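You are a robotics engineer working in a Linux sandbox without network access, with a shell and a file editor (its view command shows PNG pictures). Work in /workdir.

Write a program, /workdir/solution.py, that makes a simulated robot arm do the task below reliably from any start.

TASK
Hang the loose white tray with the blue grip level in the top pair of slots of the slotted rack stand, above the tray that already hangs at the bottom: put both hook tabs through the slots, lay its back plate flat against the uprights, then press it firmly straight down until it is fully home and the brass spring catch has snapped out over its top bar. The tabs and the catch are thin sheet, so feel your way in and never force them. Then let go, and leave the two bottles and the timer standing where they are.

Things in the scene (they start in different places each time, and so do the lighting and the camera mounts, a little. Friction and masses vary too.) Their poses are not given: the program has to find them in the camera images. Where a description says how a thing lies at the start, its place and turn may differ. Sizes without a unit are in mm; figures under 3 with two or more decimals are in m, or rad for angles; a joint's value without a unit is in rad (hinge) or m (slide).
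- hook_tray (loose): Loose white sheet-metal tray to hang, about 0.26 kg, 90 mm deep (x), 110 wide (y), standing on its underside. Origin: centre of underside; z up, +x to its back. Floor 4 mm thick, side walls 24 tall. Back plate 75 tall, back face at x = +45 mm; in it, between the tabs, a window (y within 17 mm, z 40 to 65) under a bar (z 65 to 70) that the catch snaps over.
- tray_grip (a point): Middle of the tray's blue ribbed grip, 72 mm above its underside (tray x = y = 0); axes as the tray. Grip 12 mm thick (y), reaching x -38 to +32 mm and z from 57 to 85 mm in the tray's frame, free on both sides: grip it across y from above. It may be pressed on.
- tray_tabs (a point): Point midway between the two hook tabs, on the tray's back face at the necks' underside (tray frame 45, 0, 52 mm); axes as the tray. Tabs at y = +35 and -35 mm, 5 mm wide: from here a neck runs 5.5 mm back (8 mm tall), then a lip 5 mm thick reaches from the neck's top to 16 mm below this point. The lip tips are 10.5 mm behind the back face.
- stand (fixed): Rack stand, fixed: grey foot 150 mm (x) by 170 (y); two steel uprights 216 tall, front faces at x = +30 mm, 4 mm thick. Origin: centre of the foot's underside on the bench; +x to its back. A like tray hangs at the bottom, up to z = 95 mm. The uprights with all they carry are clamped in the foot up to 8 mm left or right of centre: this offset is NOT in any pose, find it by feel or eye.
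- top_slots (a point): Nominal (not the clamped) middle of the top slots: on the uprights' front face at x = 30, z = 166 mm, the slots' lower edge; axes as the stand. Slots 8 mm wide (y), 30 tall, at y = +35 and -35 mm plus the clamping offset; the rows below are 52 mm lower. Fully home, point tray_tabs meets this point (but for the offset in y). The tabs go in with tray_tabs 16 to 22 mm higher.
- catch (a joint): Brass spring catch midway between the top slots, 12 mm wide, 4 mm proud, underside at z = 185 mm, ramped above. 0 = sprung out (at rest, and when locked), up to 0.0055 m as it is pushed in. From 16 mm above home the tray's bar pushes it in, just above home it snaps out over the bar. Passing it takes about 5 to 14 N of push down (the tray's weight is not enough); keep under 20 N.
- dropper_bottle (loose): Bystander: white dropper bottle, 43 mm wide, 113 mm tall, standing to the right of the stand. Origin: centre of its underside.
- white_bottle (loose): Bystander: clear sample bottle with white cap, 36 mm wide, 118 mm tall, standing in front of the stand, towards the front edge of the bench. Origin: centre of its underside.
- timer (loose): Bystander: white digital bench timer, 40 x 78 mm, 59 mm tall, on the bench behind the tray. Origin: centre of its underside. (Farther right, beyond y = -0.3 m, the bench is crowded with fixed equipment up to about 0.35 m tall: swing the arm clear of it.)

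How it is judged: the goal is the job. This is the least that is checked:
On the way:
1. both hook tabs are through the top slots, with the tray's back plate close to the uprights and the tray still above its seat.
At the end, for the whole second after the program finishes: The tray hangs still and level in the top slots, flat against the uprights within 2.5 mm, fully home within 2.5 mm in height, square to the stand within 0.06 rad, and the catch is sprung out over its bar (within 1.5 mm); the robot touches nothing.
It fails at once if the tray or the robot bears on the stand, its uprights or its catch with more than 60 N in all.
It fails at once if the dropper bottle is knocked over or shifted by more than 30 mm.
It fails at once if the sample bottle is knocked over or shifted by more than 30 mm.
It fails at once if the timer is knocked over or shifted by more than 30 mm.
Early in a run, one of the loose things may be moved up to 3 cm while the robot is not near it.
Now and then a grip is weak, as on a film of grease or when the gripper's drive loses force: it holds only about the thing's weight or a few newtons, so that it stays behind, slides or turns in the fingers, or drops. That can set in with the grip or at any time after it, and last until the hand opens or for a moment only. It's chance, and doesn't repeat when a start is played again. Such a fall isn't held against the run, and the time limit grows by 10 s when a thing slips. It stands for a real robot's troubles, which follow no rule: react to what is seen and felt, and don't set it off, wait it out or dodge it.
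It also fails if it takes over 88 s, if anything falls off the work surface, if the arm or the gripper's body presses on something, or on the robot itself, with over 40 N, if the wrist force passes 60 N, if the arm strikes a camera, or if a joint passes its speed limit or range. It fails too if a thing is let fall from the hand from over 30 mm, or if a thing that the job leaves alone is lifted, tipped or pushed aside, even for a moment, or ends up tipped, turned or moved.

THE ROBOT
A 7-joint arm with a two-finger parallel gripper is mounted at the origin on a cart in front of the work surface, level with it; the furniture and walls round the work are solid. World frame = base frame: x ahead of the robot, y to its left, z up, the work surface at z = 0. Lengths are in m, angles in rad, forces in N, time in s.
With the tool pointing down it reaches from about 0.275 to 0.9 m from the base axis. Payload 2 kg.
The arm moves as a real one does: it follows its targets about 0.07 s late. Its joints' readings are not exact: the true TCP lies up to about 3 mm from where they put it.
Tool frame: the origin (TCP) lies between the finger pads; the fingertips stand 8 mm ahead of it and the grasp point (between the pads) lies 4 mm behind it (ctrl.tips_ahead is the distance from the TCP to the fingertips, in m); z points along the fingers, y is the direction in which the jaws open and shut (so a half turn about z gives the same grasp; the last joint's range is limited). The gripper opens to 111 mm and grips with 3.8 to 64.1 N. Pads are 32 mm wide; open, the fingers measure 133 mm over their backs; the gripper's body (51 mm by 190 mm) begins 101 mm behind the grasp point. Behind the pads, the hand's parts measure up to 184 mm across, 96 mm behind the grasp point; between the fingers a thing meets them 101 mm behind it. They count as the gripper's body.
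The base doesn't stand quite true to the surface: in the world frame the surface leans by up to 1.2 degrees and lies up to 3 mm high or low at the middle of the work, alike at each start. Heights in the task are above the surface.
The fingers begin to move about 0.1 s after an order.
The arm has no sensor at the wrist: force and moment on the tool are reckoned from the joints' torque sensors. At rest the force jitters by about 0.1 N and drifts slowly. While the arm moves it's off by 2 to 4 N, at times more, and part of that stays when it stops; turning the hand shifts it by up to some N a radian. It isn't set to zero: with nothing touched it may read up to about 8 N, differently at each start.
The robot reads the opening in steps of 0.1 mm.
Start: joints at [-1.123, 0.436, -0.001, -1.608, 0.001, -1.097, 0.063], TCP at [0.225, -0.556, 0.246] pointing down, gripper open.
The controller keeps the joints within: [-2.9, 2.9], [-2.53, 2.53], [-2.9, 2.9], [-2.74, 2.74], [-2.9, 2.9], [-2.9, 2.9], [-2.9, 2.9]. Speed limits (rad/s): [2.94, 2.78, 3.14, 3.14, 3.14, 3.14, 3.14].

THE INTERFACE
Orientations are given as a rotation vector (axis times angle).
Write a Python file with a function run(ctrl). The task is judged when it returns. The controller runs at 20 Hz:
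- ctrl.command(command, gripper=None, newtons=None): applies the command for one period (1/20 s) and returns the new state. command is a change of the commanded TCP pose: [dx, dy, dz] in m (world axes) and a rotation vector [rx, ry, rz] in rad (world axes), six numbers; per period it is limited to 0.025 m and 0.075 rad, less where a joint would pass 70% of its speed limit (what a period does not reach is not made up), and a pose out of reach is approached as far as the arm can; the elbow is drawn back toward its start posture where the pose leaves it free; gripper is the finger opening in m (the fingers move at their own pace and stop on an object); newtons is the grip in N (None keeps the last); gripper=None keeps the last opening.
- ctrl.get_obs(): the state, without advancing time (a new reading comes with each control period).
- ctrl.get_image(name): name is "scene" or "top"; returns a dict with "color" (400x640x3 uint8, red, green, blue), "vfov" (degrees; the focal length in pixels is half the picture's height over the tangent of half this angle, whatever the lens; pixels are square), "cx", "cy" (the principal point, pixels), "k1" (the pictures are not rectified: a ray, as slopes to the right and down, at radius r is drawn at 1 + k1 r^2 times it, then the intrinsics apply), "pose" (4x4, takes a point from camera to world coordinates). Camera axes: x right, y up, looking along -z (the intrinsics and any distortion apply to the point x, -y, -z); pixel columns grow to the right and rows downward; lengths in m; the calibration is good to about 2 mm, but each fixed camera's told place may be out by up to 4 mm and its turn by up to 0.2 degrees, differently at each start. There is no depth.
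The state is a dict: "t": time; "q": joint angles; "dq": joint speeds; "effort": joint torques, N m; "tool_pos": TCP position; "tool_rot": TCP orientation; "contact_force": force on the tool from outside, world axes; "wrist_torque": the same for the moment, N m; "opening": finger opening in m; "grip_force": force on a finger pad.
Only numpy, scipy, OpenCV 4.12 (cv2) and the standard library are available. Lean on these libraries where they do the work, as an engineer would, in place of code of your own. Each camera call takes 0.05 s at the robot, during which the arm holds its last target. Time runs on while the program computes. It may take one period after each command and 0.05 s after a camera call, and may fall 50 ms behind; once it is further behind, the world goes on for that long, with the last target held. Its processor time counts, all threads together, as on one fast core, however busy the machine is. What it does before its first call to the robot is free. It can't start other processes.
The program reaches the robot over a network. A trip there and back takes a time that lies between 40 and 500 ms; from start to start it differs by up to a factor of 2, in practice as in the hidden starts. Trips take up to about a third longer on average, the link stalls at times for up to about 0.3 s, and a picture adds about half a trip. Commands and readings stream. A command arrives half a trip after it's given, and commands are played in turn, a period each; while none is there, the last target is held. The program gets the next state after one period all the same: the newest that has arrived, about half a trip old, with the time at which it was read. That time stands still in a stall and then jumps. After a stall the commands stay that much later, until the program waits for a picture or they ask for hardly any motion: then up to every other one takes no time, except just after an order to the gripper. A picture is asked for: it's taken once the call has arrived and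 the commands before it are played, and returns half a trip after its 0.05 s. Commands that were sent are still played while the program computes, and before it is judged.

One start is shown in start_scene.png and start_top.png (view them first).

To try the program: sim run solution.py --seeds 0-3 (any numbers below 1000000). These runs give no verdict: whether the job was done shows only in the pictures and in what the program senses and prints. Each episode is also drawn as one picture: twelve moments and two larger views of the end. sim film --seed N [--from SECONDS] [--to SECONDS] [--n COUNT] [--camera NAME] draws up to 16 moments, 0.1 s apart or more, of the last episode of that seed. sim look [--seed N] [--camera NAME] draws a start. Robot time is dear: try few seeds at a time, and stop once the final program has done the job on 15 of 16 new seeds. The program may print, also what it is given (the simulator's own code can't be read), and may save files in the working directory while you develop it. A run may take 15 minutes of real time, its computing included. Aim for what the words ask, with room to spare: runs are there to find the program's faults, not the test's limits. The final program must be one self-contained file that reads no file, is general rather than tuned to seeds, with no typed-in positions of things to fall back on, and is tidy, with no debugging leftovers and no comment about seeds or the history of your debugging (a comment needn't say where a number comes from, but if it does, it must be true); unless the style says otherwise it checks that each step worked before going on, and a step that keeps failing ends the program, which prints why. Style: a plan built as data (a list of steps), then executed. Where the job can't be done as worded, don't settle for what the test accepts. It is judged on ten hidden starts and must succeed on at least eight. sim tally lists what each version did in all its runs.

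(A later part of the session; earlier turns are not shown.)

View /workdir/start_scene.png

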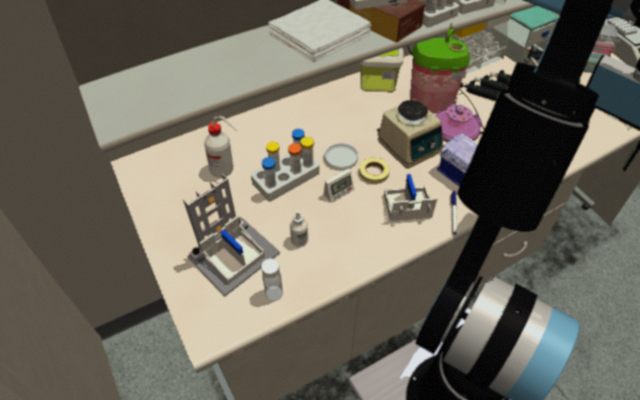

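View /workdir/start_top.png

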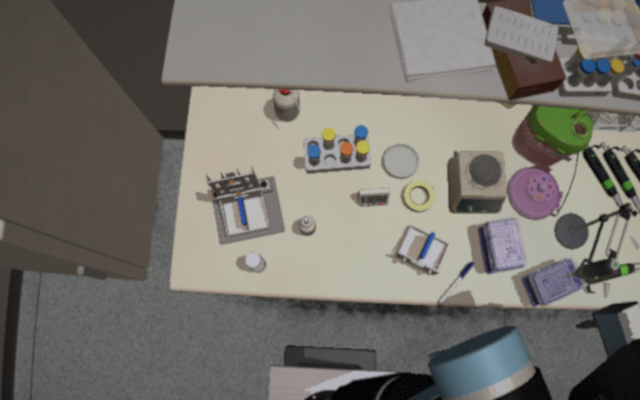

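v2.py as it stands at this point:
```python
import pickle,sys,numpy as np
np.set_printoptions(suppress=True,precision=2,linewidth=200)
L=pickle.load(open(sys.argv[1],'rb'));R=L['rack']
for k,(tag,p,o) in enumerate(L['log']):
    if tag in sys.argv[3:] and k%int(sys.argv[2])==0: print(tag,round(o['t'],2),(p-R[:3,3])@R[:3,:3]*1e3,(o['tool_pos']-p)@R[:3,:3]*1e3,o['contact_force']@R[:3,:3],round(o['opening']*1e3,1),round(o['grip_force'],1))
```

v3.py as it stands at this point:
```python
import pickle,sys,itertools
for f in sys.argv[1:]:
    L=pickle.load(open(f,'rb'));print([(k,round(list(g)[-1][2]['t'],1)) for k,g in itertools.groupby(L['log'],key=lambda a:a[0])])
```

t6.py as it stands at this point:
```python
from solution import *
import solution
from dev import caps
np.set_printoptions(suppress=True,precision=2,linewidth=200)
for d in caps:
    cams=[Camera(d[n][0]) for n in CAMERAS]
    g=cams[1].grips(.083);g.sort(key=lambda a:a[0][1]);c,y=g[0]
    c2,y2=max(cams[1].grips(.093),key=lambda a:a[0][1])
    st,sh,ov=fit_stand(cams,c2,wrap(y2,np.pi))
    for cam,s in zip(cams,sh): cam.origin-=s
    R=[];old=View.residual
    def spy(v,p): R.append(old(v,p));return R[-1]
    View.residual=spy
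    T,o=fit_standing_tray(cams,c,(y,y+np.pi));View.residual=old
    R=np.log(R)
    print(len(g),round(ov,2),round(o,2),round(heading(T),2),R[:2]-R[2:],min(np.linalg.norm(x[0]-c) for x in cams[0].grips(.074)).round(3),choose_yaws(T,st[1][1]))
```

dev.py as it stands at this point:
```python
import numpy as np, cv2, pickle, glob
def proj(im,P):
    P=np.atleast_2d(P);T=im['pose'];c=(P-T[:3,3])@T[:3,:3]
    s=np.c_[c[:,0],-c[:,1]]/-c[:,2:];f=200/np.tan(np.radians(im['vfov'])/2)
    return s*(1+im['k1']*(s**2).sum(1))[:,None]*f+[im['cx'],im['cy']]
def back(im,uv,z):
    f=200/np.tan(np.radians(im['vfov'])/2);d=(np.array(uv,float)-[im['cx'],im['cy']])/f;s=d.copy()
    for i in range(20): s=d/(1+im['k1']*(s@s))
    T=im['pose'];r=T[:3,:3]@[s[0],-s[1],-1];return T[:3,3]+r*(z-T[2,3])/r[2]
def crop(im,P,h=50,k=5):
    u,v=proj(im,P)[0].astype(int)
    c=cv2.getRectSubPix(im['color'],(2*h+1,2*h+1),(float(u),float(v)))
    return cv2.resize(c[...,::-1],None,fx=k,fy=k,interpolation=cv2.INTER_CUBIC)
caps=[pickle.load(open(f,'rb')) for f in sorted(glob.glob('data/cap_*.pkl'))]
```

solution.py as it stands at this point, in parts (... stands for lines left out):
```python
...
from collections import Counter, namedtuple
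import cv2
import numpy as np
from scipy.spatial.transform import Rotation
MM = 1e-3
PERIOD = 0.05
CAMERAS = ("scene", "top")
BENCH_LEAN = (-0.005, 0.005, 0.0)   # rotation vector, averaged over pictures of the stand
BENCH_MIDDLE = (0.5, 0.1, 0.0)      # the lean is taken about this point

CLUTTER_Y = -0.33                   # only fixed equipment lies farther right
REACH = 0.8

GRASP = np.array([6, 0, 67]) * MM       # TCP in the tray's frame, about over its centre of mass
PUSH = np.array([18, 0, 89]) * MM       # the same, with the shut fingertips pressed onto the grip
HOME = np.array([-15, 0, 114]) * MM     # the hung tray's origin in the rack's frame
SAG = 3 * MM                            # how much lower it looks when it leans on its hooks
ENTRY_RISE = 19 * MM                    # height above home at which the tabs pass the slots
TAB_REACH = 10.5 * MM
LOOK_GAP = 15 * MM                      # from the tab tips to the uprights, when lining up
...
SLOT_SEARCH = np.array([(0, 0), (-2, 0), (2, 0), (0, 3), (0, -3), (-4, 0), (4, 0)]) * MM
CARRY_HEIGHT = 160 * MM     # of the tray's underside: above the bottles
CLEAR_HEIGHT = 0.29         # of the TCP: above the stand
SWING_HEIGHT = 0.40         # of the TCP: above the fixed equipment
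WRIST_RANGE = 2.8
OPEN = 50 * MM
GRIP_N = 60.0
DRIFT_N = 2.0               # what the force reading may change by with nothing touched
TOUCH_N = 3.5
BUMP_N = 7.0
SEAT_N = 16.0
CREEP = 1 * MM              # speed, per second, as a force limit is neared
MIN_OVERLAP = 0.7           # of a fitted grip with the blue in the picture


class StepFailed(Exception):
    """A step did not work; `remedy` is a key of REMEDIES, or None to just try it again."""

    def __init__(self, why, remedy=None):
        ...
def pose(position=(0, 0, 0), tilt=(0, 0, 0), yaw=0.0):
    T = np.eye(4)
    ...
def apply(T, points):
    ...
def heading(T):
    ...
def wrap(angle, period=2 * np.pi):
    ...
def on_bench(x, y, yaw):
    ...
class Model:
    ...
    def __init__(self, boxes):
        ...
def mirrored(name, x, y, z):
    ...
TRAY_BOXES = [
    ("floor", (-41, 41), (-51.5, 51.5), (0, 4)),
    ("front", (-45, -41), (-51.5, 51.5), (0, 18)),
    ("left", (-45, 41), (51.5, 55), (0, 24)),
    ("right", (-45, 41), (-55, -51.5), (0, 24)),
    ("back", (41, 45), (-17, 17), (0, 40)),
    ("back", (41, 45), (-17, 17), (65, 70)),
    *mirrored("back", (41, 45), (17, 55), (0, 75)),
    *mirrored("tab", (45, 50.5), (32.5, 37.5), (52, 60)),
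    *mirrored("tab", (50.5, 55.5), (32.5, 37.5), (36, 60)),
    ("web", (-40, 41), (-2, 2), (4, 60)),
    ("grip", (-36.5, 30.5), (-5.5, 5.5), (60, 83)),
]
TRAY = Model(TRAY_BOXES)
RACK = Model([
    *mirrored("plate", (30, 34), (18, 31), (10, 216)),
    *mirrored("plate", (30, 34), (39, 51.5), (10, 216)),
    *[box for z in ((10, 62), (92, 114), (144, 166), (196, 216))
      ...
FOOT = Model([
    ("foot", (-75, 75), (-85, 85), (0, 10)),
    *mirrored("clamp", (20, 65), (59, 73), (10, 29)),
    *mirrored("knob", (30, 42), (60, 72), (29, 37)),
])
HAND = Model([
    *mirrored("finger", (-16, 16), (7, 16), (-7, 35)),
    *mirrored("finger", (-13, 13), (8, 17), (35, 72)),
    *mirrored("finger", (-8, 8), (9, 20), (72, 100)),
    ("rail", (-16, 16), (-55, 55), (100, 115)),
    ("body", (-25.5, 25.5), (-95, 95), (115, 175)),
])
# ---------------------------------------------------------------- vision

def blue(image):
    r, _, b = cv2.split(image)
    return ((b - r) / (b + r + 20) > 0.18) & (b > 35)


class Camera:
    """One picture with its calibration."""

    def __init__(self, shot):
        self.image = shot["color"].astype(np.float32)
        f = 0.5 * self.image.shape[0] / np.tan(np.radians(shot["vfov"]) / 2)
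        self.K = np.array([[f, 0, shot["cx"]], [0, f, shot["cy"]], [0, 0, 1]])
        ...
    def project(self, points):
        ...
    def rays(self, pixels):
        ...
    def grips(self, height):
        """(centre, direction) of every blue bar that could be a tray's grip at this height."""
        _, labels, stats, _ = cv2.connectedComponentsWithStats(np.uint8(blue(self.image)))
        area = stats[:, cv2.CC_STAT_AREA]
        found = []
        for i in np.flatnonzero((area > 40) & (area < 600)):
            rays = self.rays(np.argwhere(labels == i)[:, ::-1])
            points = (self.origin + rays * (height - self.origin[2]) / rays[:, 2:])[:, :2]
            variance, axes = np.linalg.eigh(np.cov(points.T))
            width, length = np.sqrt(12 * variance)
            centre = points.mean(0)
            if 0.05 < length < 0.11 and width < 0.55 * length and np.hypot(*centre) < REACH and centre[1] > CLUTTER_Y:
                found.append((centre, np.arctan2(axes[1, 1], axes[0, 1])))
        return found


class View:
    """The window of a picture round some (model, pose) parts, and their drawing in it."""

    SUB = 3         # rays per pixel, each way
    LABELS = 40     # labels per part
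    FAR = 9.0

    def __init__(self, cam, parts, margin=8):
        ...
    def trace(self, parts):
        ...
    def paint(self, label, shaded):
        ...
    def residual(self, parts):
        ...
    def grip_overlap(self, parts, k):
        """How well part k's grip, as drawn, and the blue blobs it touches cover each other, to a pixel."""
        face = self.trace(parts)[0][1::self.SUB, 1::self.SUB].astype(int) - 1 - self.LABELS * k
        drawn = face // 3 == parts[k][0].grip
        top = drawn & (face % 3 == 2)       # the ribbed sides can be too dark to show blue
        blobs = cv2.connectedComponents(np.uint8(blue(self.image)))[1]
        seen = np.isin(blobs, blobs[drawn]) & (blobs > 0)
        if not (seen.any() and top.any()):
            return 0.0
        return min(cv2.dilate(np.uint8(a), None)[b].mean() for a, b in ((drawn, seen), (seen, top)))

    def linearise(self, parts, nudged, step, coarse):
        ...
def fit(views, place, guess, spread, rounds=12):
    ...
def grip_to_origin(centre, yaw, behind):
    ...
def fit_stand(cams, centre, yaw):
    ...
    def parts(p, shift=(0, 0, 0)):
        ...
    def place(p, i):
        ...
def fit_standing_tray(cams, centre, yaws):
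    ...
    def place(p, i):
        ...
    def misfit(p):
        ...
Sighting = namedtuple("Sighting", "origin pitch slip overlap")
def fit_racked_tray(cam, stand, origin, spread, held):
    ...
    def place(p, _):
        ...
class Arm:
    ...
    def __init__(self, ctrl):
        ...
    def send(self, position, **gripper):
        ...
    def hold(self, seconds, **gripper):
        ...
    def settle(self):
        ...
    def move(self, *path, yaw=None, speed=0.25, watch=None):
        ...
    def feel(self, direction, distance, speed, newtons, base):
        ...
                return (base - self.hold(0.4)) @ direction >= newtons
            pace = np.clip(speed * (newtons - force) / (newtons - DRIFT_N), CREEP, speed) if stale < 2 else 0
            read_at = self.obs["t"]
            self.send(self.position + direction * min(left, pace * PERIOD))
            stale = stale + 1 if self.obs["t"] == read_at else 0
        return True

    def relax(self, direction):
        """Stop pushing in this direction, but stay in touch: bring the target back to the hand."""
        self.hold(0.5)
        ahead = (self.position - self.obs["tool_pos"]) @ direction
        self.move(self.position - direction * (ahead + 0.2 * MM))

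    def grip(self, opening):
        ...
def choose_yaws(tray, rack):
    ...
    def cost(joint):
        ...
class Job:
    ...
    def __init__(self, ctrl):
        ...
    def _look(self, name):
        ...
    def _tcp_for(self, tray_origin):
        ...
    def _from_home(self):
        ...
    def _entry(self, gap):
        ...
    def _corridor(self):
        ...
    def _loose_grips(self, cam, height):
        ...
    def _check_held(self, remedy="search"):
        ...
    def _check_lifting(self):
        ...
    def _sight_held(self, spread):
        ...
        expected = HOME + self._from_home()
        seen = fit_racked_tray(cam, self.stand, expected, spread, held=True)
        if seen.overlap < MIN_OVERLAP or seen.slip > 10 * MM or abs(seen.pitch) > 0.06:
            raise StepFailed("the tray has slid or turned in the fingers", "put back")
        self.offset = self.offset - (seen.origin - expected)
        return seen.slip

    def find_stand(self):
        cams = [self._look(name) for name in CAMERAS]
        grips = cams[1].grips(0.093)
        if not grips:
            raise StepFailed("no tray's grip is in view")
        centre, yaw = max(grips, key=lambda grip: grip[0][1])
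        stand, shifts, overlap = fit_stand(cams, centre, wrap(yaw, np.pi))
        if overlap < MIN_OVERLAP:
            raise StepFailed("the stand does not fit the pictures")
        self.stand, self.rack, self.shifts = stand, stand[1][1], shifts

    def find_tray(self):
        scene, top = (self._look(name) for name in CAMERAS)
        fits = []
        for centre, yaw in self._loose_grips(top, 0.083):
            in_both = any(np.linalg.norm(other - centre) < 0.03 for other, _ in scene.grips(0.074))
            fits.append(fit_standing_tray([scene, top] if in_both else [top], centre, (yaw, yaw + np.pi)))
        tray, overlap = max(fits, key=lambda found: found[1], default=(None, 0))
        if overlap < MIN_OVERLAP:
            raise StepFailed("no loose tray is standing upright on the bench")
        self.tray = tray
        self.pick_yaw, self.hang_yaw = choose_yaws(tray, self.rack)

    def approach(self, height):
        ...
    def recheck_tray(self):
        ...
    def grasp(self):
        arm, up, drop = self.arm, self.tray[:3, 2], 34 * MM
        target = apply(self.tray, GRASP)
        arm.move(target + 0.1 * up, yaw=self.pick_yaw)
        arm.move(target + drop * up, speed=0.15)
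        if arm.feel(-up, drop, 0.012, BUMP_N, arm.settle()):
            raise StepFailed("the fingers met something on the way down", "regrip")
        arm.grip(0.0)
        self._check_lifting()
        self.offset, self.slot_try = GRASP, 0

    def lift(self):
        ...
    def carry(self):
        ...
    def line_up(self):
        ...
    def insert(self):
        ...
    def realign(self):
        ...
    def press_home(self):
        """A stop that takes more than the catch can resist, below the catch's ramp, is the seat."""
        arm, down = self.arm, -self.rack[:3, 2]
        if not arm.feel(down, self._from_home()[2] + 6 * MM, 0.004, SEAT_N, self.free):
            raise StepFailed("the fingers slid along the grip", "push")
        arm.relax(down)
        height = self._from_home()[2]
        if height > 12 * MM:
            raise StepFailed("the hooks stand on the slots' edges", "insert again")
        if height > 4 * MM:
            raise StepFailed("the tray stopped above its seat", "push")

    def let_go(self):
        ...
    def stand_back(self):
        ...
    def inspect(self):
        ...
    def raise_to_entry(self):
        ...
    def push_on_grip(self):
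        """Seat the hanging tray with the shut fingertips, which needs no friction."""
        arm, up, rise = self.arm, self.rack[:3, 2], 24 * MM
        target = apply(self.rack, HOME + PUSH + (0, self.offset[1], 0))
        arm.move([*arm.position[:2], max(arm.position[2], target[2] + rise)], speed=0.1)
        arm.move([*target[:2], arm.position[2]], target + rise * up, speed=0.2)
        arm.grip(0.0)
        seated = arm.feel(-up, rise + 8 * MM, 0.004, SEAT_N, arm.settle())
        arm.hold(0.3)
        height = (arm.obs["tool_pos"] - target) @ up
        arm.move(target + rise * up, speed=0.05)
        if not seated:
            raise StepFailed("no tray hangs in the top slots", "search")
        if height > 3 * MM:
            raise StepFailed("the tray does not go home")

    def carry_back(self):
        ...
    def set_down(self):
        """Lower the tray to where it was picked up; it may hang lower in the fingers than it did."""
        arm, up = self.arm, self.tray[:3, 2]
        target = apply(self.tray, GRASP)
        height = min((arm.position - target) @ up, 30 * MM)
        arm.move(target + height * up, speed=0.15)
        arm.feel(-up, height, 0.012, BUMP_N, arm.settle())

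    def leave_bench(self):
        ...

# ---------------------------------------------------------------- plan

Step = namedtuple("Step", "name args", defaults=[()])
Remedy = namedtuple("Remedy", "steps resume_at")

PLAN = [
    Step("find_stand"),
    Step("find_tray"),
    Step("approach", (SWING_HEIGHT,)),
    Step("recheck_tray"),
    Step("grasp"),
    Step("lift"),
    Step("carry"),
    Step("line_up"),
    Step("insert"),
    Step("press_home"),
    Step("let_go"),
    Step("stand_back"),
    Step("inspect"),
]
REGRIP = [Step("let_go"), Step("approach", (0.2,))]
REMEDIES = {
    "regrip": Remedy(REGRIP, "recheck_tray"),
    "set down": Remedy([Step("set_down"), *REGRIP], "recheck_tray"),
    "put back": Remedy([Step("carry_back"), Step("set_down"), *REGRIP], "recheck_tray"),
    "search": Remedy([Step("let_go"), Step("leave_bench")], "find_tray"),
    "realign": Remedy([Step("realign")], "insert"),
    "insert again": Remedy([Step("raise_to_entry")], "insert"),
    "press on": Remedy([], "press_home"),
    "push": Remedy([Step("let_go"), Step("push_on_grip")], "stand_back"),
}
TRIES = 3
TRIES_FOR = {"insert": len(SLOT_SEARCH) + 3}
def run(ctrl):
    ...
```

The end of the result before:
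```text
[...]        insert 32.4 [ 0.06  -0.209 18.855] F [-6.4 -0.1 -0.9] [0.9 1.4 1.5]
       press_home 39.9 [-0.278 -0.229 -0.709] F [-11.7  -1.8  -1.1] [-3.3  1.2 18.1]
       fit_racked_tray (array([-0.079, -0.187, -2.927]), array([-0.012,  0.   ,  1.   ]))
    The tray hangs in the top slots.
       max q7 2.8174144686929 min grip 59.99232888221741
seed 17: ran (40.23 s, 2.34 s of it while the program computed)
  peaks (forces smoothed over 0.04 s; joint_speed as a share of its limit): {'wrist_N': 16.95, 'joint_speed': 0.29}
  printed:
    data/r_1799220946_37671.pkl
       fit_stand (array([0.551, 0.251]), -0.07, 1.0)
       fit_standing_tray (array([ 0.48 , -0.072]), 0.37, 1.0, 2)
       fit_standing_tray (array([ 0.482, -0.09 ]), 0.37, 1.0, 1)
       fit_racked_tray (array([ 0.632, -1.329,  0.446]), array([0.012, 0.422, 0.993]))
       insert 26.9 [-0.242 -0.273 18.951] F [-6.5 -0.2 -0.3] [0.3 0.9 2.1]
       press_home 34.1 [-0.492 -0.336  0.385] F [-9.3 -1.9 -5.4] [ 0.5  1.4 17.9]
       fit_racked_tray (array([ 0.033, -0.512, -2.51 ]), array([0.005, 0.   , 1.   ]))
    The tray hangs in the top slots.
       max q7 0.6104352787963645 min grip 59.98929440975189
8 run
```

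```bash
cd /workdir; python3 v2.py data/r_1799220908_3574.pkl 1 lift set_down let_go | head -75; python3 v3.py data/r_1799220908_3574.pkl
```

View /workdir/pics/film_32_8.png

```bash
cd /workdir; ls -t pics | head -9
```

```text
lift 14.27 [ -53.98 -323.7    67.34] [-0.01 -0.06  0.06] [8.6  0.52 3.22] 11.8 60.0
lift 14.32 [ -53.98 -323.7    68.35] [-0.01 -0.06 -0.95] [8.59 0.46 3.12] 11.8 60.0
lift 14.36 [ -53.98 -323.7    69.98] [-0.01 -0.06 -2.58] [8.54 0.56 3.29] 11.8 60.0
lift 14.4 [ -53.98 -323.7    72.21] [-0.01 -0.06 -4.8 ] [8.66 0.39 3.12] 11.8 60.0
lift 14.47 [ -53.98 -323.7    74.98] [-0.   -0.06 -7.57] [8.59 0.53 3.16] 11.8 60.0
lift 14.52 [ -53.98 -323.7    78.26] [ -0.01  -0.06 -10.85] [8.65 0.58 3.03] 11.8 60.0
lift 14.55 [ -53.98 -323.7    82.01] [ -0.01  -0.06 -14.61] [8.56 0.47 3.03] 11.8 60.0
lift 14.62 [ -53.98 -323.7    86.21] [ -0.01  -0.04 -18.78] [9.01 0.69 1.99] 11.8 60.0
lift 14.65 [ -53.98 -323.7    90.79] [ -0.04  -0.01 -23.33] [9.07 0.39 1.07] 11.8 60.0
lift 14.72 [ -53.98 -323.7    95.74] [ -0.51   0.11 -28.01] [ 8.82 -0.12 -0.38] 12.0 24.8
lift 14.75 [ -53.98 -323.7   101.02] [ -0.87   0.2  -32.75] [ 8.76 -0.11 -0.24] 12.0 19.6
set_down 14.75 [ -53.98 -323.7   100.6 ] [ -0.87   0.2  -32.34] [ 8.76 -0.11 -0.24] 12.0 19.6
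set_down 14.87 [ -53.98 -323.7    99.6 ] [ -1.12   0.23 -26.11] [ 8.35  0.54 -1.99] 11.7 60.0
set_down 14.92 [ -53.98 -323.7    98.41] [ -0.89   0.18 -21.26] [ 8.53  0.11 -1.23] 11.7 60.0
set_down 14.96 [ -53.98 -323.7    97.42] [ -0.64   0.14 -16.76] [ 8.09  0.45 -0.96] 11.7 60.0
set_down 15.02 [ -53.98 -323.7    97.  ] [ -0.3    0.12 -10.95] [ 7.84  0.22 -0.78] 11.7 60.0
set_down 15.06 [ -53.98 -323.7    97.  ] [-0.13  0.14 -6.86] [ 7.74  0.16 -0.61] 11.7 60.0
set_down 15.12 [ -53.98 -323.7    97.  ] [ 0.03  0.22 -0.87] [ 7.99 -0.15  0.35] 11.7 60.0
set_down 15.15 [ -53.98 -323.7    97.  ] [0.15 0.21 2.59] [ 7.81 -0.03  2.24] 11.7 60.0
set_down 15.19 [ -53.98 -323.7    97.  ] [ 0.9  -0.11  5.77] [7.5  0.36 2.74] 11.7 60.0
set_down 15.27 [ -53.98 -323.7    97.  ] [ 1.79 -0.49  6.62] [8.27 0.59 1.93] 11.7 60.0
set_down 15.31 [ -53.98 -323.7    97.  ] [ 1.82 -0.54  5.42] [7.7  0.34 1.78] 11.7 60.0
set_down 15.36 [ -53.98 -323.7    97.  ] [ 1.36 -0.44  3.29] [7.99 0.52 1.14] 11.7 60.0
set_down 15.41 [ -53.98 -323.7    97.  ] [ 0.51 -0.18  1.26] [8.38 0.29 0.42] 11.7 60.0
set_down 15.47 [ -53.98 -323.7    96.4 ] [-0.34 -0.02  0.45] [8.36 0.29 0.72] 11.7 60.0
set_down 15.52 [ -53.98 -323.7    95.8 ] [-0.6  -0.12  0.72] [8.38 0.26 0.74] 11.7 60.0
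set_down 15.55 [ -53.98 -323.7    95.2 ] [-0.59 -0.18  1.34] [8.49 0.43 1.15] 11.7 60.0
set_down 15.61 [ -53.98 -323.7    94.6 ] [-0.55 -0.2   1.96] [8.37 0.39 0.86] 11.7 60.0
set_down 15.67 [ -53.98 -323.7    94.  ] [-0.19 -0.25  2.57] [8.31 0.26 0.78] 11.7 60.0
set_down 15.71 [ -53.98 -323.7    93.4 ] [ 0.13 -0.3   3.09] [8.48 0.11 0.84] 11.7 60.0
set_down 15.76 [ -53.98 -323.7    92.8 ] [ 0.32 -0.3   3.39] [8.47 0.23 0.84] 11.7 60.0
set_down 15.81 [ -53.98 -323.7    92.2 ] [ 0.3  -0.24  3.46] [8.54 0.33 1.06] 11.7 60.0
set_down 15.84 [ -53.98 -323.7    91.6 ] [ 0.22 -0.19  3.65] [8.4  0.26 1.1 ] 11.7 60.0
set_down 15.89 [ -53.98 -323.7    91.  ] [ 0.11 -0.15  3.56] [8.71 0.39 1.21] 11.7 60.0
set_down 15.96 [ -53.98 -323.7    90.4 ] [ 0.03 -0.13  3.21] [8.83 0.32 0.99] 11.7 60.0
set_down 16.02 [ -53.98 -323.7    89.8 ] [-0.02 -0.11  3.  ] [9.1  0.38 0.62] 11.7 60.0
set_down 16.07 [ -53.98 -323.7    89.2 ] [-0.05 -0.1   2.94] [8.84 0.06 0.68] 11.7 60.0
set_down 16.11 [ -53.98 -323.7    88.6 ] [-0.06 -0.09  3.02] [8.81 0.05 0.73] 11.7 60.0
set_down 16.16 [ -53.98 -323.7    88.  ] [-0.06 -0.09  3.01] [ 8.46 -0.11  0.72] 11.7 60.0
set_down 16.21 [ -53.98 -323.7    87.4 ] [-0.05 -0.09  3.01] [ 8.3  -0.28  0.75] 11.7 60.0
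set_down 16.25 [ -53.98 -323.7    86.8 ] [-0.05 -0.08  3.13] [ 8.31 -0.38  1.02] 11.7 60.0
set_down 16.32 [ -53.98 -323.7    86.2 ] [-0.03 -0.08  2.94] [ 8.19 -0.39  0.8 ] 11.7 60.0
set_down 16.36 [ -53.98 -323.7    85.6 ] [-0.04 -0.08  3.05] [ 8.16 -0.08  0.8 ] 11.7 60.0
set_down 16.42 [ -53.98 -323.7    85.  ] [-0.04 -0.08  2.95] [ 8.22 -0.02  0.8 ] 11.7 60.0
set_down 16.47 [ -53.98 -323.7    84.4 ] [-0.04 -0.07  2.94] [8.   0.09 0.88] 11.7 60.0
set_down 16.52 [ -53.98 -323.7    83.8 ] [-0.04 -0.08  2.94] [8.05 0.12 0.99] 11.7 60.0
set_down 16.56 [ -53.98 -323.7    83.2 ] [-0.04 -0.07  3.04] [8.31 0.14 0.99] 11.7 60.0
set_down 16.61 [ -53.98 -323.7    82.6 ] [-0.04 -0.08  3.04] [8.36 0.49 0.89] 11.7 60.0
set_down 16.67 [ -53.98 -323.7    82.  ] [-0.04 -0.08  2.94] [8.45 0.17 0.83] 11.7 60.0
set_down 16.71 [ -53.98 -323.7    81.4 ] [-0.05 -0.07  3.03] [8.68 0.21 1.22] 11.7 60.0
set_down 16.76 [ -53.98 -323.7    80.8 ] [-0.04 -0.07  3.04] [8.49 0.3  0.87] 11.7 60.0
set_down 16.82 [ -53.98 -323.7    80.2 ] [-0.04 -0.07  2.94] [8.22 0.22 1.15] 11.7 60.0
set_down 16.85 [ -53.98 -323.7    79.6 ] [-0.05 -0.07  3.13] [8.22 0.12 0.93] 11.7 60.0
set_down 16.89 [ -53.98 -323.7    79.  ] [-0.05 -0.07  3.23] [8.2  0.22 1.04] 11.7 60.0
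set_down 16.96 [ -53.98 -323.7    78.4 ] [-0.04 -0.08  3.04] [8.22 0.09 0.94] 11.7 60.0
set_down 17.0 [ -53.98 -323.7    77.8 ] [-0.04 -0.07  3.14] [ 7.94 -0.06  1.07] 11.7 60.0
set_down 17.06 [ -53.98 -323.7    77.2 ] [-0.04 -0.08  3.04] [8.09 0.24 1.12] 11.7 60.0
set_down 17.11 [ -53.98 -323.7    76.6 ] [-0.04 -0.07  3.04] [8.41 0.24 1.02] 11.7 60.0
set_down 17.15 [ -53.98 -323.7    76.  ] [-0.05 -0.07  3.13] [8.34 0.49 0.98] 11.7 60.0
set_down 17.22 [ -53.98 -323.7    75.4 ] [-0.04 -0.07  2.94] [8.2  0.48 1.01] 11.7 60.0
set_down 17.27 [ -53.98 -323.7    74.8 ] [-0.05 -0.08  2.94] [8.18 0.45 0.9 ] 11.7 60.0
set_down 17.32 [ -53.98 -323.7    74.2 ] [-0.04 -0.07  2.94] [8.34 0.43 0.8 ] 11.7 60.0
set_down 17.36 [ -53.98 -323.7    73.6 ] [-0.04 -0.07  3.04] [8.5  0.29 0.77] 11.7 60.0
set_down 17.42 [ -53.98 -323.7    73.  ] [-0.04 -0.07  2.94] [8.38 0.29 0.73] 11.7 60.0
set_down 17.46 [ -53.98 -323.7    72.4 ] [-0.05 -0.08  3.04] [8.06 0.43 0.8 ] 11.7 60.0
set_down 17.51 [ -53.98 -323.7    71.8 ] [-0.04 -0.07  3.04] [8.13 0.42 0.91] 11.7 60.0
set_down 17.56 [ -53.98 -323.7    71.2 ] [-0.04 -0.07  3.04] [8.12 0.52 0.92] 11.7 60.0
set_down 17.6 [ -53.98 -323.7    70.6 ] [-0.04 -0.08  3.14] [7.91 0.54 0.73] 11.7 60.0
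set_down 17.6 [ -53.98 -323.7    70.  ] [-0.04 -0.08  3.74] [7.91 0.54 0.73] 11.7 60.0
set_down 17.6 [ -53.98 -323.7    69.4 ] [-0.04 -0.08  4.34] [7.91 0.54 0.73] 11.7 60.0
set_down 17.75 [ -53.98 -323.7    69.4 ] [ 0.07 -0.14  2.63] [8.74 1.19 8.2 ] 11.7 60.0
set_down 17.81 [ -53.98 -323.7    69.35] [ 0.15 -0.14  2.6 ] [ 6.73  2.79 19.24] 11.7 60.0
let_go 17.86 [ -53.98 -323.7    69.35] [ 0.15 -0.14  2.61] [ 7.42  2.8  17.51] 11.7 60.0
let_go 17.91 [ -53.98 -323.7    69.35] [ 0.15 -0.14  2.6 ] [ 7.2   2.64 18.03] 11.7 60.0
let_go 17.97 [ -53.98 -323.7    69.35] [ 0.14 -0.14  2.57] [ 5.97  4.72 32.08] 11.7 60.0
[('approach', 7.0), ('recheck_tray', 7.5), ('grasp', 14.2), ('lift', 14.8), ('set_down', 17.8), ('let_go', 18.6), ('approach', 20.0), ('recheck_tray', 20.5), ('grasp', 27.1), ('lift', 29.0), ('carry', 32.2), ('line_up', 34.0), ('insert', 39.5), ('press_home', 46.1), ('let_go', 46.9), ('stand_back', 49.7), ('inspect', 50.4)]
```

```text
The path /workdir/pics/film_32_8.png does not exist. Please provide a valid path.
```

```text
film_40_17.png
film_40_16.png
film_40_15.png
film_40_14.png
film_40_13.png
film_40_12.png
film_40_11.png
film_40_8.png
film_32_10.png
```

```bash
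cd /workdir; python3 - <<'E'
s=open('solution.py').read()
def rep(a,b,new):
    global s
    i=s.index(a);j=s.index(b,i) if b else len(s)
    s=s[:i]+new+s[j:]
def sub(a,b):
    global s
    assert s.count(a)==1,a
    s=s.replace(a,b)
rep('def blue(','class Camera','''def blueness(image):
    r, _, b = cv2.split(image)
    return (b - r) / (b + r + 20) * (b > 35)


''')
rep('        _, labels, stats','class View','''        blue = blueness(self.image)
        _, labels, stats, _ = cv2.connectedComponentsWithStats(np.uint8(blue > FAINT_BLUE))
        area = stats[:, cv2.CC_STAT_AREA]
        found = []
        for i in np.flatnonzero((area > 40) & (area < 600)):
            blob = labels == i
            rays = self.rays(np.argwhere(blob)[:, ::-1])
            points = (self.origin + rays * (height - self.origin[2]) / rays[:, 2:])[:, :2]
            variance, axes = np.linalg.eigh(np.cov(points.T))
            width, length = np.sqrt(12 * np.abs(variance))
            centre = points.mean(0)
            is_bar = 0.05 < length < 0.11 and width < 0.55 * length
            is_vivid = np.mean((blue[blob] > 1.5 * FAINT_BLUE) & (self.image[blob][:, 2] > 65)) > 0.15
            if is_bar and is_vivid and REACH[0] < np.hypot(*centre) < REACH[1] and centre[1] > CLUTTER_Y:
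                found.append((centre, np.arctan2(axes[1, 1], axes[0, 1])))
        return found


''')
sub('np.uint8(blue(self.image))','np.uint8(blueness(self.image) > FAINT_BLUE)')
sub('REACH = 0.8\n','REACH = (0.3, 0.8)\n')
sub('MIN_OVERLAP =','FAINT_BLUE = 0.18\nMIN_OVERLAP =')
sub('''            fits.append(fit_standing_tray([scene, top] if in_both else [top], centre, (yaw, yaw + np.pi)))
        tray, overlap = max(fits, key=lambda found: found[1], default=(None, 0))
''','''            tray, overlap = fit_standing_tray([scene, top] if in_both else [top], centre, (yaw, yaw + np.pi))
            fits.append((overlap + in_both, tray, overlap))
        _, tray, overlap = max(fits, key=lambda found: found[0], default=(0, None, 0))
''')
sub('arm.feel(-up, drop, 0.012,','arm.feel(-up, drop, 0.01,')
sub('arm.feel(-up, height, 0.012, BUMP_N, arm.settle())','arm.feel(-up, height, 0.007, BUMP_N, arm.settle())')
sub('''        if not arm.feel(down, self._from_home()[2] + 6 * MM, 0.004, SEAT_N, self.free):
''','''        if not arm.press(down, self._from_home()[2], self.free):
''')
sub('arm.feel(-up, rise + 8 * MM, 0.004, SEAT_N, arm.settle())','arm.press(-up, rise, arm.settle())')
sub('''    def relax(''','''    def press(self, direction, distance, base):
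        """Press towards a seat expected `distance` ahead, slowly near it; returns whether it stopped firmly."""
        return (self.feel(direction, distance - 2.5 * MM, 0.004, SEAT_N, base)
                or self.feel(direction, 9 * MM, 0.0018, SEAT_N, base))

    def relax(''')
open('solution.py','w').write(s)
E
OPENBLAS_NUM_THREADS=1 python3 t6.py | cut -c1-12 | paste -s
cat > f1.py <<'E'
# development only: provoke the recovery paths, chosen per start
_K=Job
class Job(_K):
    n=0
    def grasp(s):
        s.n+=1
        if s.n==1 and MODE in('low6','low13'):
            t=s.tray; s.tray=t@pose((0,0,.006 if MODE=='low6' else .013)); super().grasp(); s.tray=t; return
        super().grasp()
        if s.n==1 and MODE=='search': raise StepFailed('injected','search')
    def line_up(s):
        super().line_up()
        if MODE=='side':
            s.offset=s.offset+(0,.004,0); s.arm.move(s._entry(.005))
            s._sight_held=lambda spread:0
        if MODE=='weak': s.arm.hold(.3,gripper=0,newtons=3.8)
    def press_home(s):
        if MODE=='edge' and not hasattr(s,'e'): s.e=1; s.arm.move(s.arm.position-.0035*s.rack[:3,0])
        super().press_home()
E
i=20; for m in low6 low13 search side weak edge; do (cat solution.py wrap.py f1.py; echo "MODE='$m'") > x_$m.py; echo == $m; sim run x_$m.py --seeds $i | grep -v drawn; i=$((i+1)); done
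```

```text
2 1.0 1.0 1.	2 0.99 0.94 	2 1.0 1.0 -1	2 1.0 0.94 -	2 1.0 1.0 0.	2 1.0 1.0 0.	2 1.0 1.0 0.	2 1.0 1.0 2.	2 1.0 1.0 0.	2 1.0 1.0 1.	2 1.0 0.99 -	2 1.0 1.0 1.	2 1.0 1.0 2.	2 1.0 1.0 0.	2 1.0 0.99 1	2 1.0 1.0 -1
== low6
seed 20: ran (47.9 s, 2.72 s of it while the program computed)
  peaks (forces smoothed over 0.04 s; joint_speed as a share of its limit): {'wrist_N': 17.24, 'joint_speed': 0.23}
  printed:
    data/r_1799221065_36344.pkl
       fit_stand (array([0.525, 0.184]), 0.03, 1.0)
       fit_standing_tray (array([ 0.458, -0.159]), -1.08, 0.99, 2)
       fit_standing_tray (array([ 0.455, -0.181]), -1.11, 1.0, 1)
       fit_racked_tray (array([-6.994, -2.824,  0.057]), array([0.009, 8.946, 0.825]))
       insert 26.5 [-12.616  -0.349  18.717] F [-6.9 -0.6 -0.9] [0.8 0.2 0.9]
    26.5 s, insert: the tabs met the uprights, not the slots
       fit_racked_tray (array([-0.068, -3.735, -5.027]), array([0.   , 8.156, 0.953]))
       insert 33.6 [-0.166 -0.296 18.931] F [-7.1 -1.4 -0.4] [0.2 0.2 0.9]
       press_home 41.8 [-0.263  0.21   1.049] F [-8.1 -2.2 -5.8] [-0.7  0.4 17.9]
       fit_racked_tray (array([-0.045, -0.911, -3.06 ]), array([-0.009,  0.   ,  1.   ]))
    The tray hangs in the top slots.
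       max q7 1.0943842370360706 min grip 59.93099391460419
1 run
== low13
seed 21: ran (57.42 s, 2.39 s of it while the program computed)
  peaks (forces smoothed over 0.04 s; joint_speed as a share of its limit): {'wrist_N': 19.01, 'joint_speed': 0.4}
  printed:
    data/r_1799221107_29942.pkl
       fit_stand (array([0.528, 0.317]), -0.26, 1.0)
       fit_standing_tray (array([ 0.469, -0.047]), 1.16, 1.0, 2)
       fit_standing_tray (array([ 0.485, -0.074]), 1.16, 1.0, 1)
    15.6 s, grasp: the gripper has lost its force
       fit_standing_tray (array([ 0.483, -0.073]), 1.15, 1.0, 1)
       fit_racked_tray (array([ 0.7  , -0.233,  0.129]), array([0.015, 2.93 , 1.   ]))
       insert 40.9 [-0.338 -0.218 18.871] F [-6.9 -1.5 -0.5] [0.6 0.4 1.5]
       press_home 50.9 [-0.516  0.346 -0.328] F [-8.4 -3.  -0.7] [-2.1 -0.4 18.3]
       fit_racked_tray (array([ 0.011,  0.773, -2.783]), array([0., 0., 1.]))
    The tray hangs in the top slots.
       max q7 1.267240933202946 min grip 59.99685287475586
1 run
== search
seed 22: ran (61.53 s, 2.87 s of it while the program computed)
  peaks (forces smoothed over 0.04 s; joint_speed as a share of its limit): {'wrist_N': 17.82, 'joint_speed': 0.26}
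  printed:
    data/r_1799221154_10367.pkl
       fit_stand (array([0.632, 0.24 ]), 0.09, 1.0)
       fit_standing_tray (array([0.451, 0.016]), -0.03, 1.0, 2)
       fit_standing_tray (array([0.47 , 0.005]), -0.03, 1.0, 1)
    14.8 s, grasp: injected
       fit_standing_tray (array([0.468, 0.002]), -0.04, 1.0, 2)
       fit_standing_tray (array([0.47 , 0.002]), -0.04, 0.96, 1)
       fit_racked_tray (array([ 1.136, -4.837,  0.082]), array([-0.002,  1.947,  0.899]))
       insert 45.9 [-0.197 -0.098 18.832] F [-6.7 -0.2 -1.2] [0.7 1.  0.9]
       press_home 55.3 [-0.389 -0.1   -0.072] F [-9.5  0.6 -4.2] [-1.9  1.9 17.6]
       fit_racked_tray (array([-0.012,  0.391, -2.654]), array([-0.025,  0.   ,  1.   ]))
    The tray hangs in the top slots.
       max q7 0.4489394652232514 min grip 59.9762499332428
1 run
== side
seed 23: ran (51.23 s, 2.22 s of it while the program computed)
  peaks (forces smoothed over 0.04 s; joint_speed as a share of its limit): {'wrist_N': 14.6, 'joint_speed': 0.36}
  printed:
    data/r_1799221209_40035.pkl
       fit_stand (array([0.513, 0.285]), -0.24, 1.0)
       fit_standing_tray (array([ 0.503, -0.079]), 2.5, 1.0, 2)
       fit_standing_tray (array([ 0.515, -0.101]), 2.49, 1.0, 1)
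       fit_racked_tray (array([ 1.109, -3.932,  0.093]), array([-0.002,  3.887,  1.   ]))
       insert 29.6 [-11.067   0.032  18.856] F [-6.9 -1.2 -0.7] [0.8 0.5 0.8]
    29.6 s, insert: the tabs met the uprights, not the slots
       insert 35.1 [-0.352 -2.235 18.967] F [-6.2 -1.7 -0.5] [0.3 0.1 1.3]
       press_home 45.1 [-0.461 -2.175  0.102] F [-6.  -3.  -0.3] [-1.  -0.2 17.3]
       fit_racked_tray (array([-0.03 ,  1.617, -2.834]), array([-0.005,  0.   ,  1.   ]))
    The tray hangs in the top slots.
       max q7 2.6365832142164374 min grip 59.927029609680176
1 run
== weak
seed 24: ran (63.97 s, 2.38 s of it while the program computed)
  peaks (forces smoothed over 0.04 s; joint_speed as a share of its limit): {'wrist_N': 18.24, 'joint_speed': 0.38}
  printed:
    data/r_1799221260_3884.pkl
       fit_stand (array([0.513, 0.301]), 0.01, 1.0)
       fit_standing_tray (array([ 0.507, -0.001]), -2.3, 1.0, 2)
       fit_standing_tray (array([ 0.498, -0.032]), -2.27, 1.0, 1)
       fit_racked_tray (array([-7.299,  0.78 , -0.666]), array([0.01 , 5.948, 1.   ]))
       insert 32.1 [ 1.493 -0.193 19.042] F [-6.7 -0.9 -0.6] [0.3 0.6 1.2]
       press_home 44.9 [ 1.902 -0.269 -5.429] F [-8.3 -4.1  0.1] [-0.6  0.9 11.1]
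    44.9 s, press_home: the fingers slid along the grip
       push_on_grip 58.9 [ 4.506  0.129 40.399] F [-6.4 -2.5  1.3] [ 0.5  0.4 20.2]
       fit_racked_tray (array([ 0.084, -0.748, -2.633]), array([0.006, 0.   , 1.   ]))
    The tray hangs in the top slots.
       max q7 2.427767077193232 min grip 3.7267231196165085
1 run
== edge
seed 25: ran (71.42 s, 2.42 s of it while the program computed)
  peaks (forces smoothed over 0.04 s; joint_speed as a share of its limit): {'wrist_N': 4.2, 'joint_speed': 0.26}
  printed:
    data/r_1799221318_12557.pkl
       fit_stand (array([0.59 , 0.241]), -0.08, 1.0)
       fit_standing_tray (array([ 0.463, -0.025]), -2.93, 1.0, 2)
       fit_standing_tray (array([ 0.479, -0.039]), -2.93, 1.0, 1)
       fit_racked_tray (array([-3.419, -5.413, -0.038]), array([-0.005,  1.199,  0.868]))
       fit_racked_tray (array([ 0.568, -0.817, -0.092]), array([-0.005,  0.346,  0.911]))
       insert 32.6 [ 5.711 -1.066 19.244] F [-1.6 -0.1 -0.7] [0.2 1.8 0.3]
       press_home 43.0 [ 2.201 -0.92  -6.465] F [-1.8 -0.6 -0.3] [0.1 0.8 1.4]
    43.0 s, press_home: the fingers slid along the grip
       push_on_grip 59.1 [ 9.038  0.106 42.864] F [-1.2 -0.4  0.4] [1.5 1.5 2.8]
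    59.1 s, push_on_grip: no tray hangs in the top slots
    68.9 s, find_tray: no loose tray is standing upright on the bench
    69.4 s, find_tray: no loose tray is standing upright on the bench
    70.0 s, find_tray: no loose tray is standing upright on the bench
    Giving up: find_tray keeps failing.
       max q7 2.700300082417871 min grip 59.91891324520111
1 run
```

```bash
cd /workdir; cp $(ls -t pics/film_*_25.png | head -1) b.png; python3 - <<'E'
from dev import *
L=pickle.load(open('data/r_1799221318_12557.pkl','rb'))
o=[]
for tag,n,im,ob in L['img']:
    P=L['rack'][:3,3]+[0,0,.12] if tag in('find_stand','line_up','insert') or ob['t']>60 else np.array([.47,-.03,.04])
    a=crop(im,P,60,3.5);cv2.putText(a,tag,(5,20),0,.7,(0,0,255));o.append(a)
o=(o+[o[0]*0]*10)[:10]
cv2.imwrite('a.png',np.vstack([np.hstack(o[:5]),np.hstack(o[5:])]))
E
python3 v2.py data/r_1799221318_12557.pkl 6 lift carry line_up insert | cut -c1-110
```

View /workdir/a.png

```text
lift 15.17 [ -93.85 -290.12   75.4 ] [-0.01 -0.07 -8.01] [ 0.22 -1.92 -1.07] 11.8 59.9
lift 15.47 [ -93.85 -290.12  102.69] [ -1.33  -0.2  -31.72] [ 0.71 -2.2  -3.71] 11.8 59.9
lift 15.77 [ -93.85 -290.12  140.34] [ -0.02   0.1  -42.7 ] [ 0.71 -2.6  -2.57] 11.8 59.9
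lift 16.07 [ -93.85 -290.12  179.48] [  0.02   0.03 -44.11] [ 1.49 -1.84 -2.88] 11.8 59.9
lift 16.36 [ -93.85 -290.12  211.2 ] [  0.07   0.05 -38.19] [ 0.9  -2.14 -2.7 ] 11.8 59.9
lift 16.68 [ -93.85 -290.12  226.64] [  0.1   -0.01 -18.37] [ 0.65 -3.09 -2.59] 11.8 59.9
carry 16.96 [ -93.49 -288.78  227.  ] [-0.27 -1.41 -1.2 ] [ 0.9  -3.08 -2.66] 11.8 59.9
carry 17.27 [ -92.21 -283.94  227.  ] [-1.46 -5.9   0.52] [ 1.59 -2.97 -3.19] 11.8 59.9
carry 17.57 [ -90.12 -276.07  227.  ] [-2.06 -8.85  0.29] [ 0.87 -3.33 -2.1 ] 11.8 59.9
carry 17.86 [ -87.37 -265.72  227.  ] [ -2.85 -12.22   0.49] [ 1.34 -3.65 -1.37] 11.8 59.9
carry 18.16 [ -84.1 -253.4  227. ] [ -3.67 -14.66   0.38] [ 1.82 -2.94 -1.83] 11.8 59.9
carry 18.47 [ -80.45 -239.67  227.  ] [ -4.9  -16.22  -0.11] [ 0.26 -3.39 -2.49] 11.8 59.9
carry 18.75 [ -76.57 -225.04  227.  ] [ -5.35 -18.12   0.31] [ 1.7  -3.01 -2.37] 11.8 59.9
carry 19.07 [ -72.6  -210.06  227.  ] [ -5.03 -17.4    1.05] [ 1.   -3.08 -1.73] 11.8 59.9
carry 19.36 [ -68.67 -195.25  227.  ] [ -5.22 -18.08   1.  ] [ 1.98 -2.46 -2.08] 11.8 59.9
carry 19.67 [ -64.93 -181.16  227.  ] [ -4.83 -17.22   1.01] [ 0.93 -1.72 -2.33] 11.8 59.9
carry 19.96 [ -61.52 -168.31  227.  ] [ -4.41 -16.82   1.  ] [ 0.44 -2.41 -3.22] 11.8 59.9
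carry 20.26 [ -58.58 -157.25  227.  ] [ -3.82 -14.72   1.  ] [ 2.35 -2.22 -2.55] 11.8 59.9
carry 20.55 [ -56.25 -148.49  227.  ] [ -3.15 -12.29   0.99] [ 1.92 -1.7  -2.18] 11.8 59.9
carry 20.87 [ -54.69 -142.58  227.  ] [-2.1  -8.4   0.98] [ 1.3  -2.7  -1.95] 11.8 59.9
carry 21.16 [ -54.01 -140.06  227.  ] [-1.16 -3.43  0.97] [ 0.51 -2.14 -1.22] 11.8 59.9
carry 21.44 [ -53.23 -126.46  227.  ] [ -0.83 -14.23   0.6 ] [ 1.04 -2.31 -1.84] 11.8 59.9
carry 21.76 [-50.92 -86.03 227.  ] [ -2.48 -47.17   0.74] [ 0.97 -3.52 -2.03] 11.8 59.9
carry 22.05 [-48.21 -38.71 227.  ] [ -3.39 -58.     0.39] [ 0.6  -2.86 -2.76] 11.8 59.9
carry 22.33 [-46.29  -5.16 227.  ] [ -3.17 -44.82   0.24] [ 0.51 -1.97 -3.27] 11.8 59.9
carry 22.66 [-44.45   0.   223.35] [-2.34 -9.2   3.76] [ 0.51 -2.   -0.93] 11.8 59.9
carry 22.97 [-37.1  -0.  206.1] [-8.45 -0.83 20.22] [ 0.3  -1.77 -0.86] 11.8 59.9
line_up 23.26 [-34.5  -0.  200. ] [-4.08 -0.78  9.57] [ 0.91 -2.03 -2.33] 11.8 59.9
line_up 23.57 [-34.5  -0.  200. ] [-0.14 -0.36 -0.4 ] [ 0.77 -1.86 -0.29] 11.8 59.9
line_up 24.68 [-33.72   0.34 200.  ] [-0.79 -0.38  0.43] [ 0.82 -1.7  -1.28] 11.8 59.9
line_up 24.98 [-26.31   3.63 200.03] [-5.98 -2.92  0.7 ] [ 0.28 -1.52 -1.6 ] 11.8 59.9
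insert 25.27 [-22.28   5.41 200.04] [-2.66 -1.2   0.15] [ 1.05 -1.79 -1.44] 11.8 59.9
insert 25.58 [-22.28   5.41 200.04] [-0.11 -0.16  0.19] [ 0.83 -2.17 -1.59] 11.8 59.9
insert 25.88 [-21.48   5.41 200.04] [-0.82 -0.02  0.67] [ 1.02 -2.   -1.56] 11.8 59.9
insert 26.17 [-20.28   5.41 200.04] [-1.08 -0.09  0.41] [ 1.01 -1.94 -1.67] 11.8 59.9
insert 26.49 [-19.08   5.41 200.04] [-1.   -0.09  0.42] [ 0.42 -1.64 -1.57] 11.8 59.9
insert 26.79 [-17.88   5.41 200.04] [-1.   -0.09  0.42] [ 0.8  -1.65 -1.56] 11.8 59.9
insert 27.07 [-16.68   5.41 200.04] [-1.07 -0.08  0.42] [ 0.76 -1.71 -1.68] 11.8 59.9
insert 27.38 [-15.48   5.41 200.04] [-1.04 -0.09  0.42] [ 0.78 -1.64 -1.39] 11.8 59.9
insert 27.69 [-14.28   5.41 200.04] [-1.   -0.09  0.42] [ 0.79 -1.41 -1.79] 11.8 59.9
insert 27.98 [-13.08   5.41 200.04] [-1.07 -0.09  0.42] [ 0.75 -1.55 -1.86] 11.8 59.9
insert 28.27 [-11.88   5.41 200.04] [-1.07 -0.09  0.42] [ 0.11 -1.03 -1.65] 11.8 59.9
insert 28.59 [-10.68   5.41 200.04] [-1.   -0.08  0.42] [-0.05 -1.25 -1.78] 11.8 59.9
insert 28.89 [ -9.48   5.41 200.04] [-1.   -0.09  0.42] [ 0.28 -1.07 -1.86] 11.8 59.9
insert 29.19 [ -8.28   5.41 200.04] [-1.   -0.09  0.42] [ 0.18 -1.01 -1.75] 11.8 59.9
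insert 29.48 [ -7.08   5.41 200.04] [-1.04 -0.09  0.41] [ 0.21 -1.38 -1.95] 11.8 59.9
insert 29.78 [ -5.88   5.41 200.04] [-1.04 -0.08  0.42] [ 0.18 -1.66 -1.71] 11.8 59.9
insert 30.08 [ -4.68   5.41 200.04] [-1.08 -0.01  0.42] [ 0.06 -1.89 -1.61] 11.8 59.9
insert 30.38 [ -3.48   5.41 200.04] [-1.16  0.15  0.42] [-0.05 -1.54 -1.86] 11.8 59.9
insert 30.68 [ -2.28   5.41 200.04] [-1.28  0.36  0.42] [ 0.16 -1.52 -1.83] 11.8 59.9
insert 30.99 [ -1.08   5.41 200.04] [-1.05 -0.    0.42] [-0.07 -1.52 -1.49] 11.8 59.9
insert 31.28 [ -0.41   5.41 200.04] [-0.51 -0.09  0.42] [-0.3  -1.23 -1.68] 11.8 59.9
insert 31.59 [ -0.41   5.41 200.04] [ 0.05 -0.27  0.37] [-0.55 -1.23 -1.63] 11.8 59.9
insert 31.89 [ -0.41   5.41 200.04] [ 0.15 -0.33  0.45] [-0.73 -0.36 -2.08] 11.8 59.9
```

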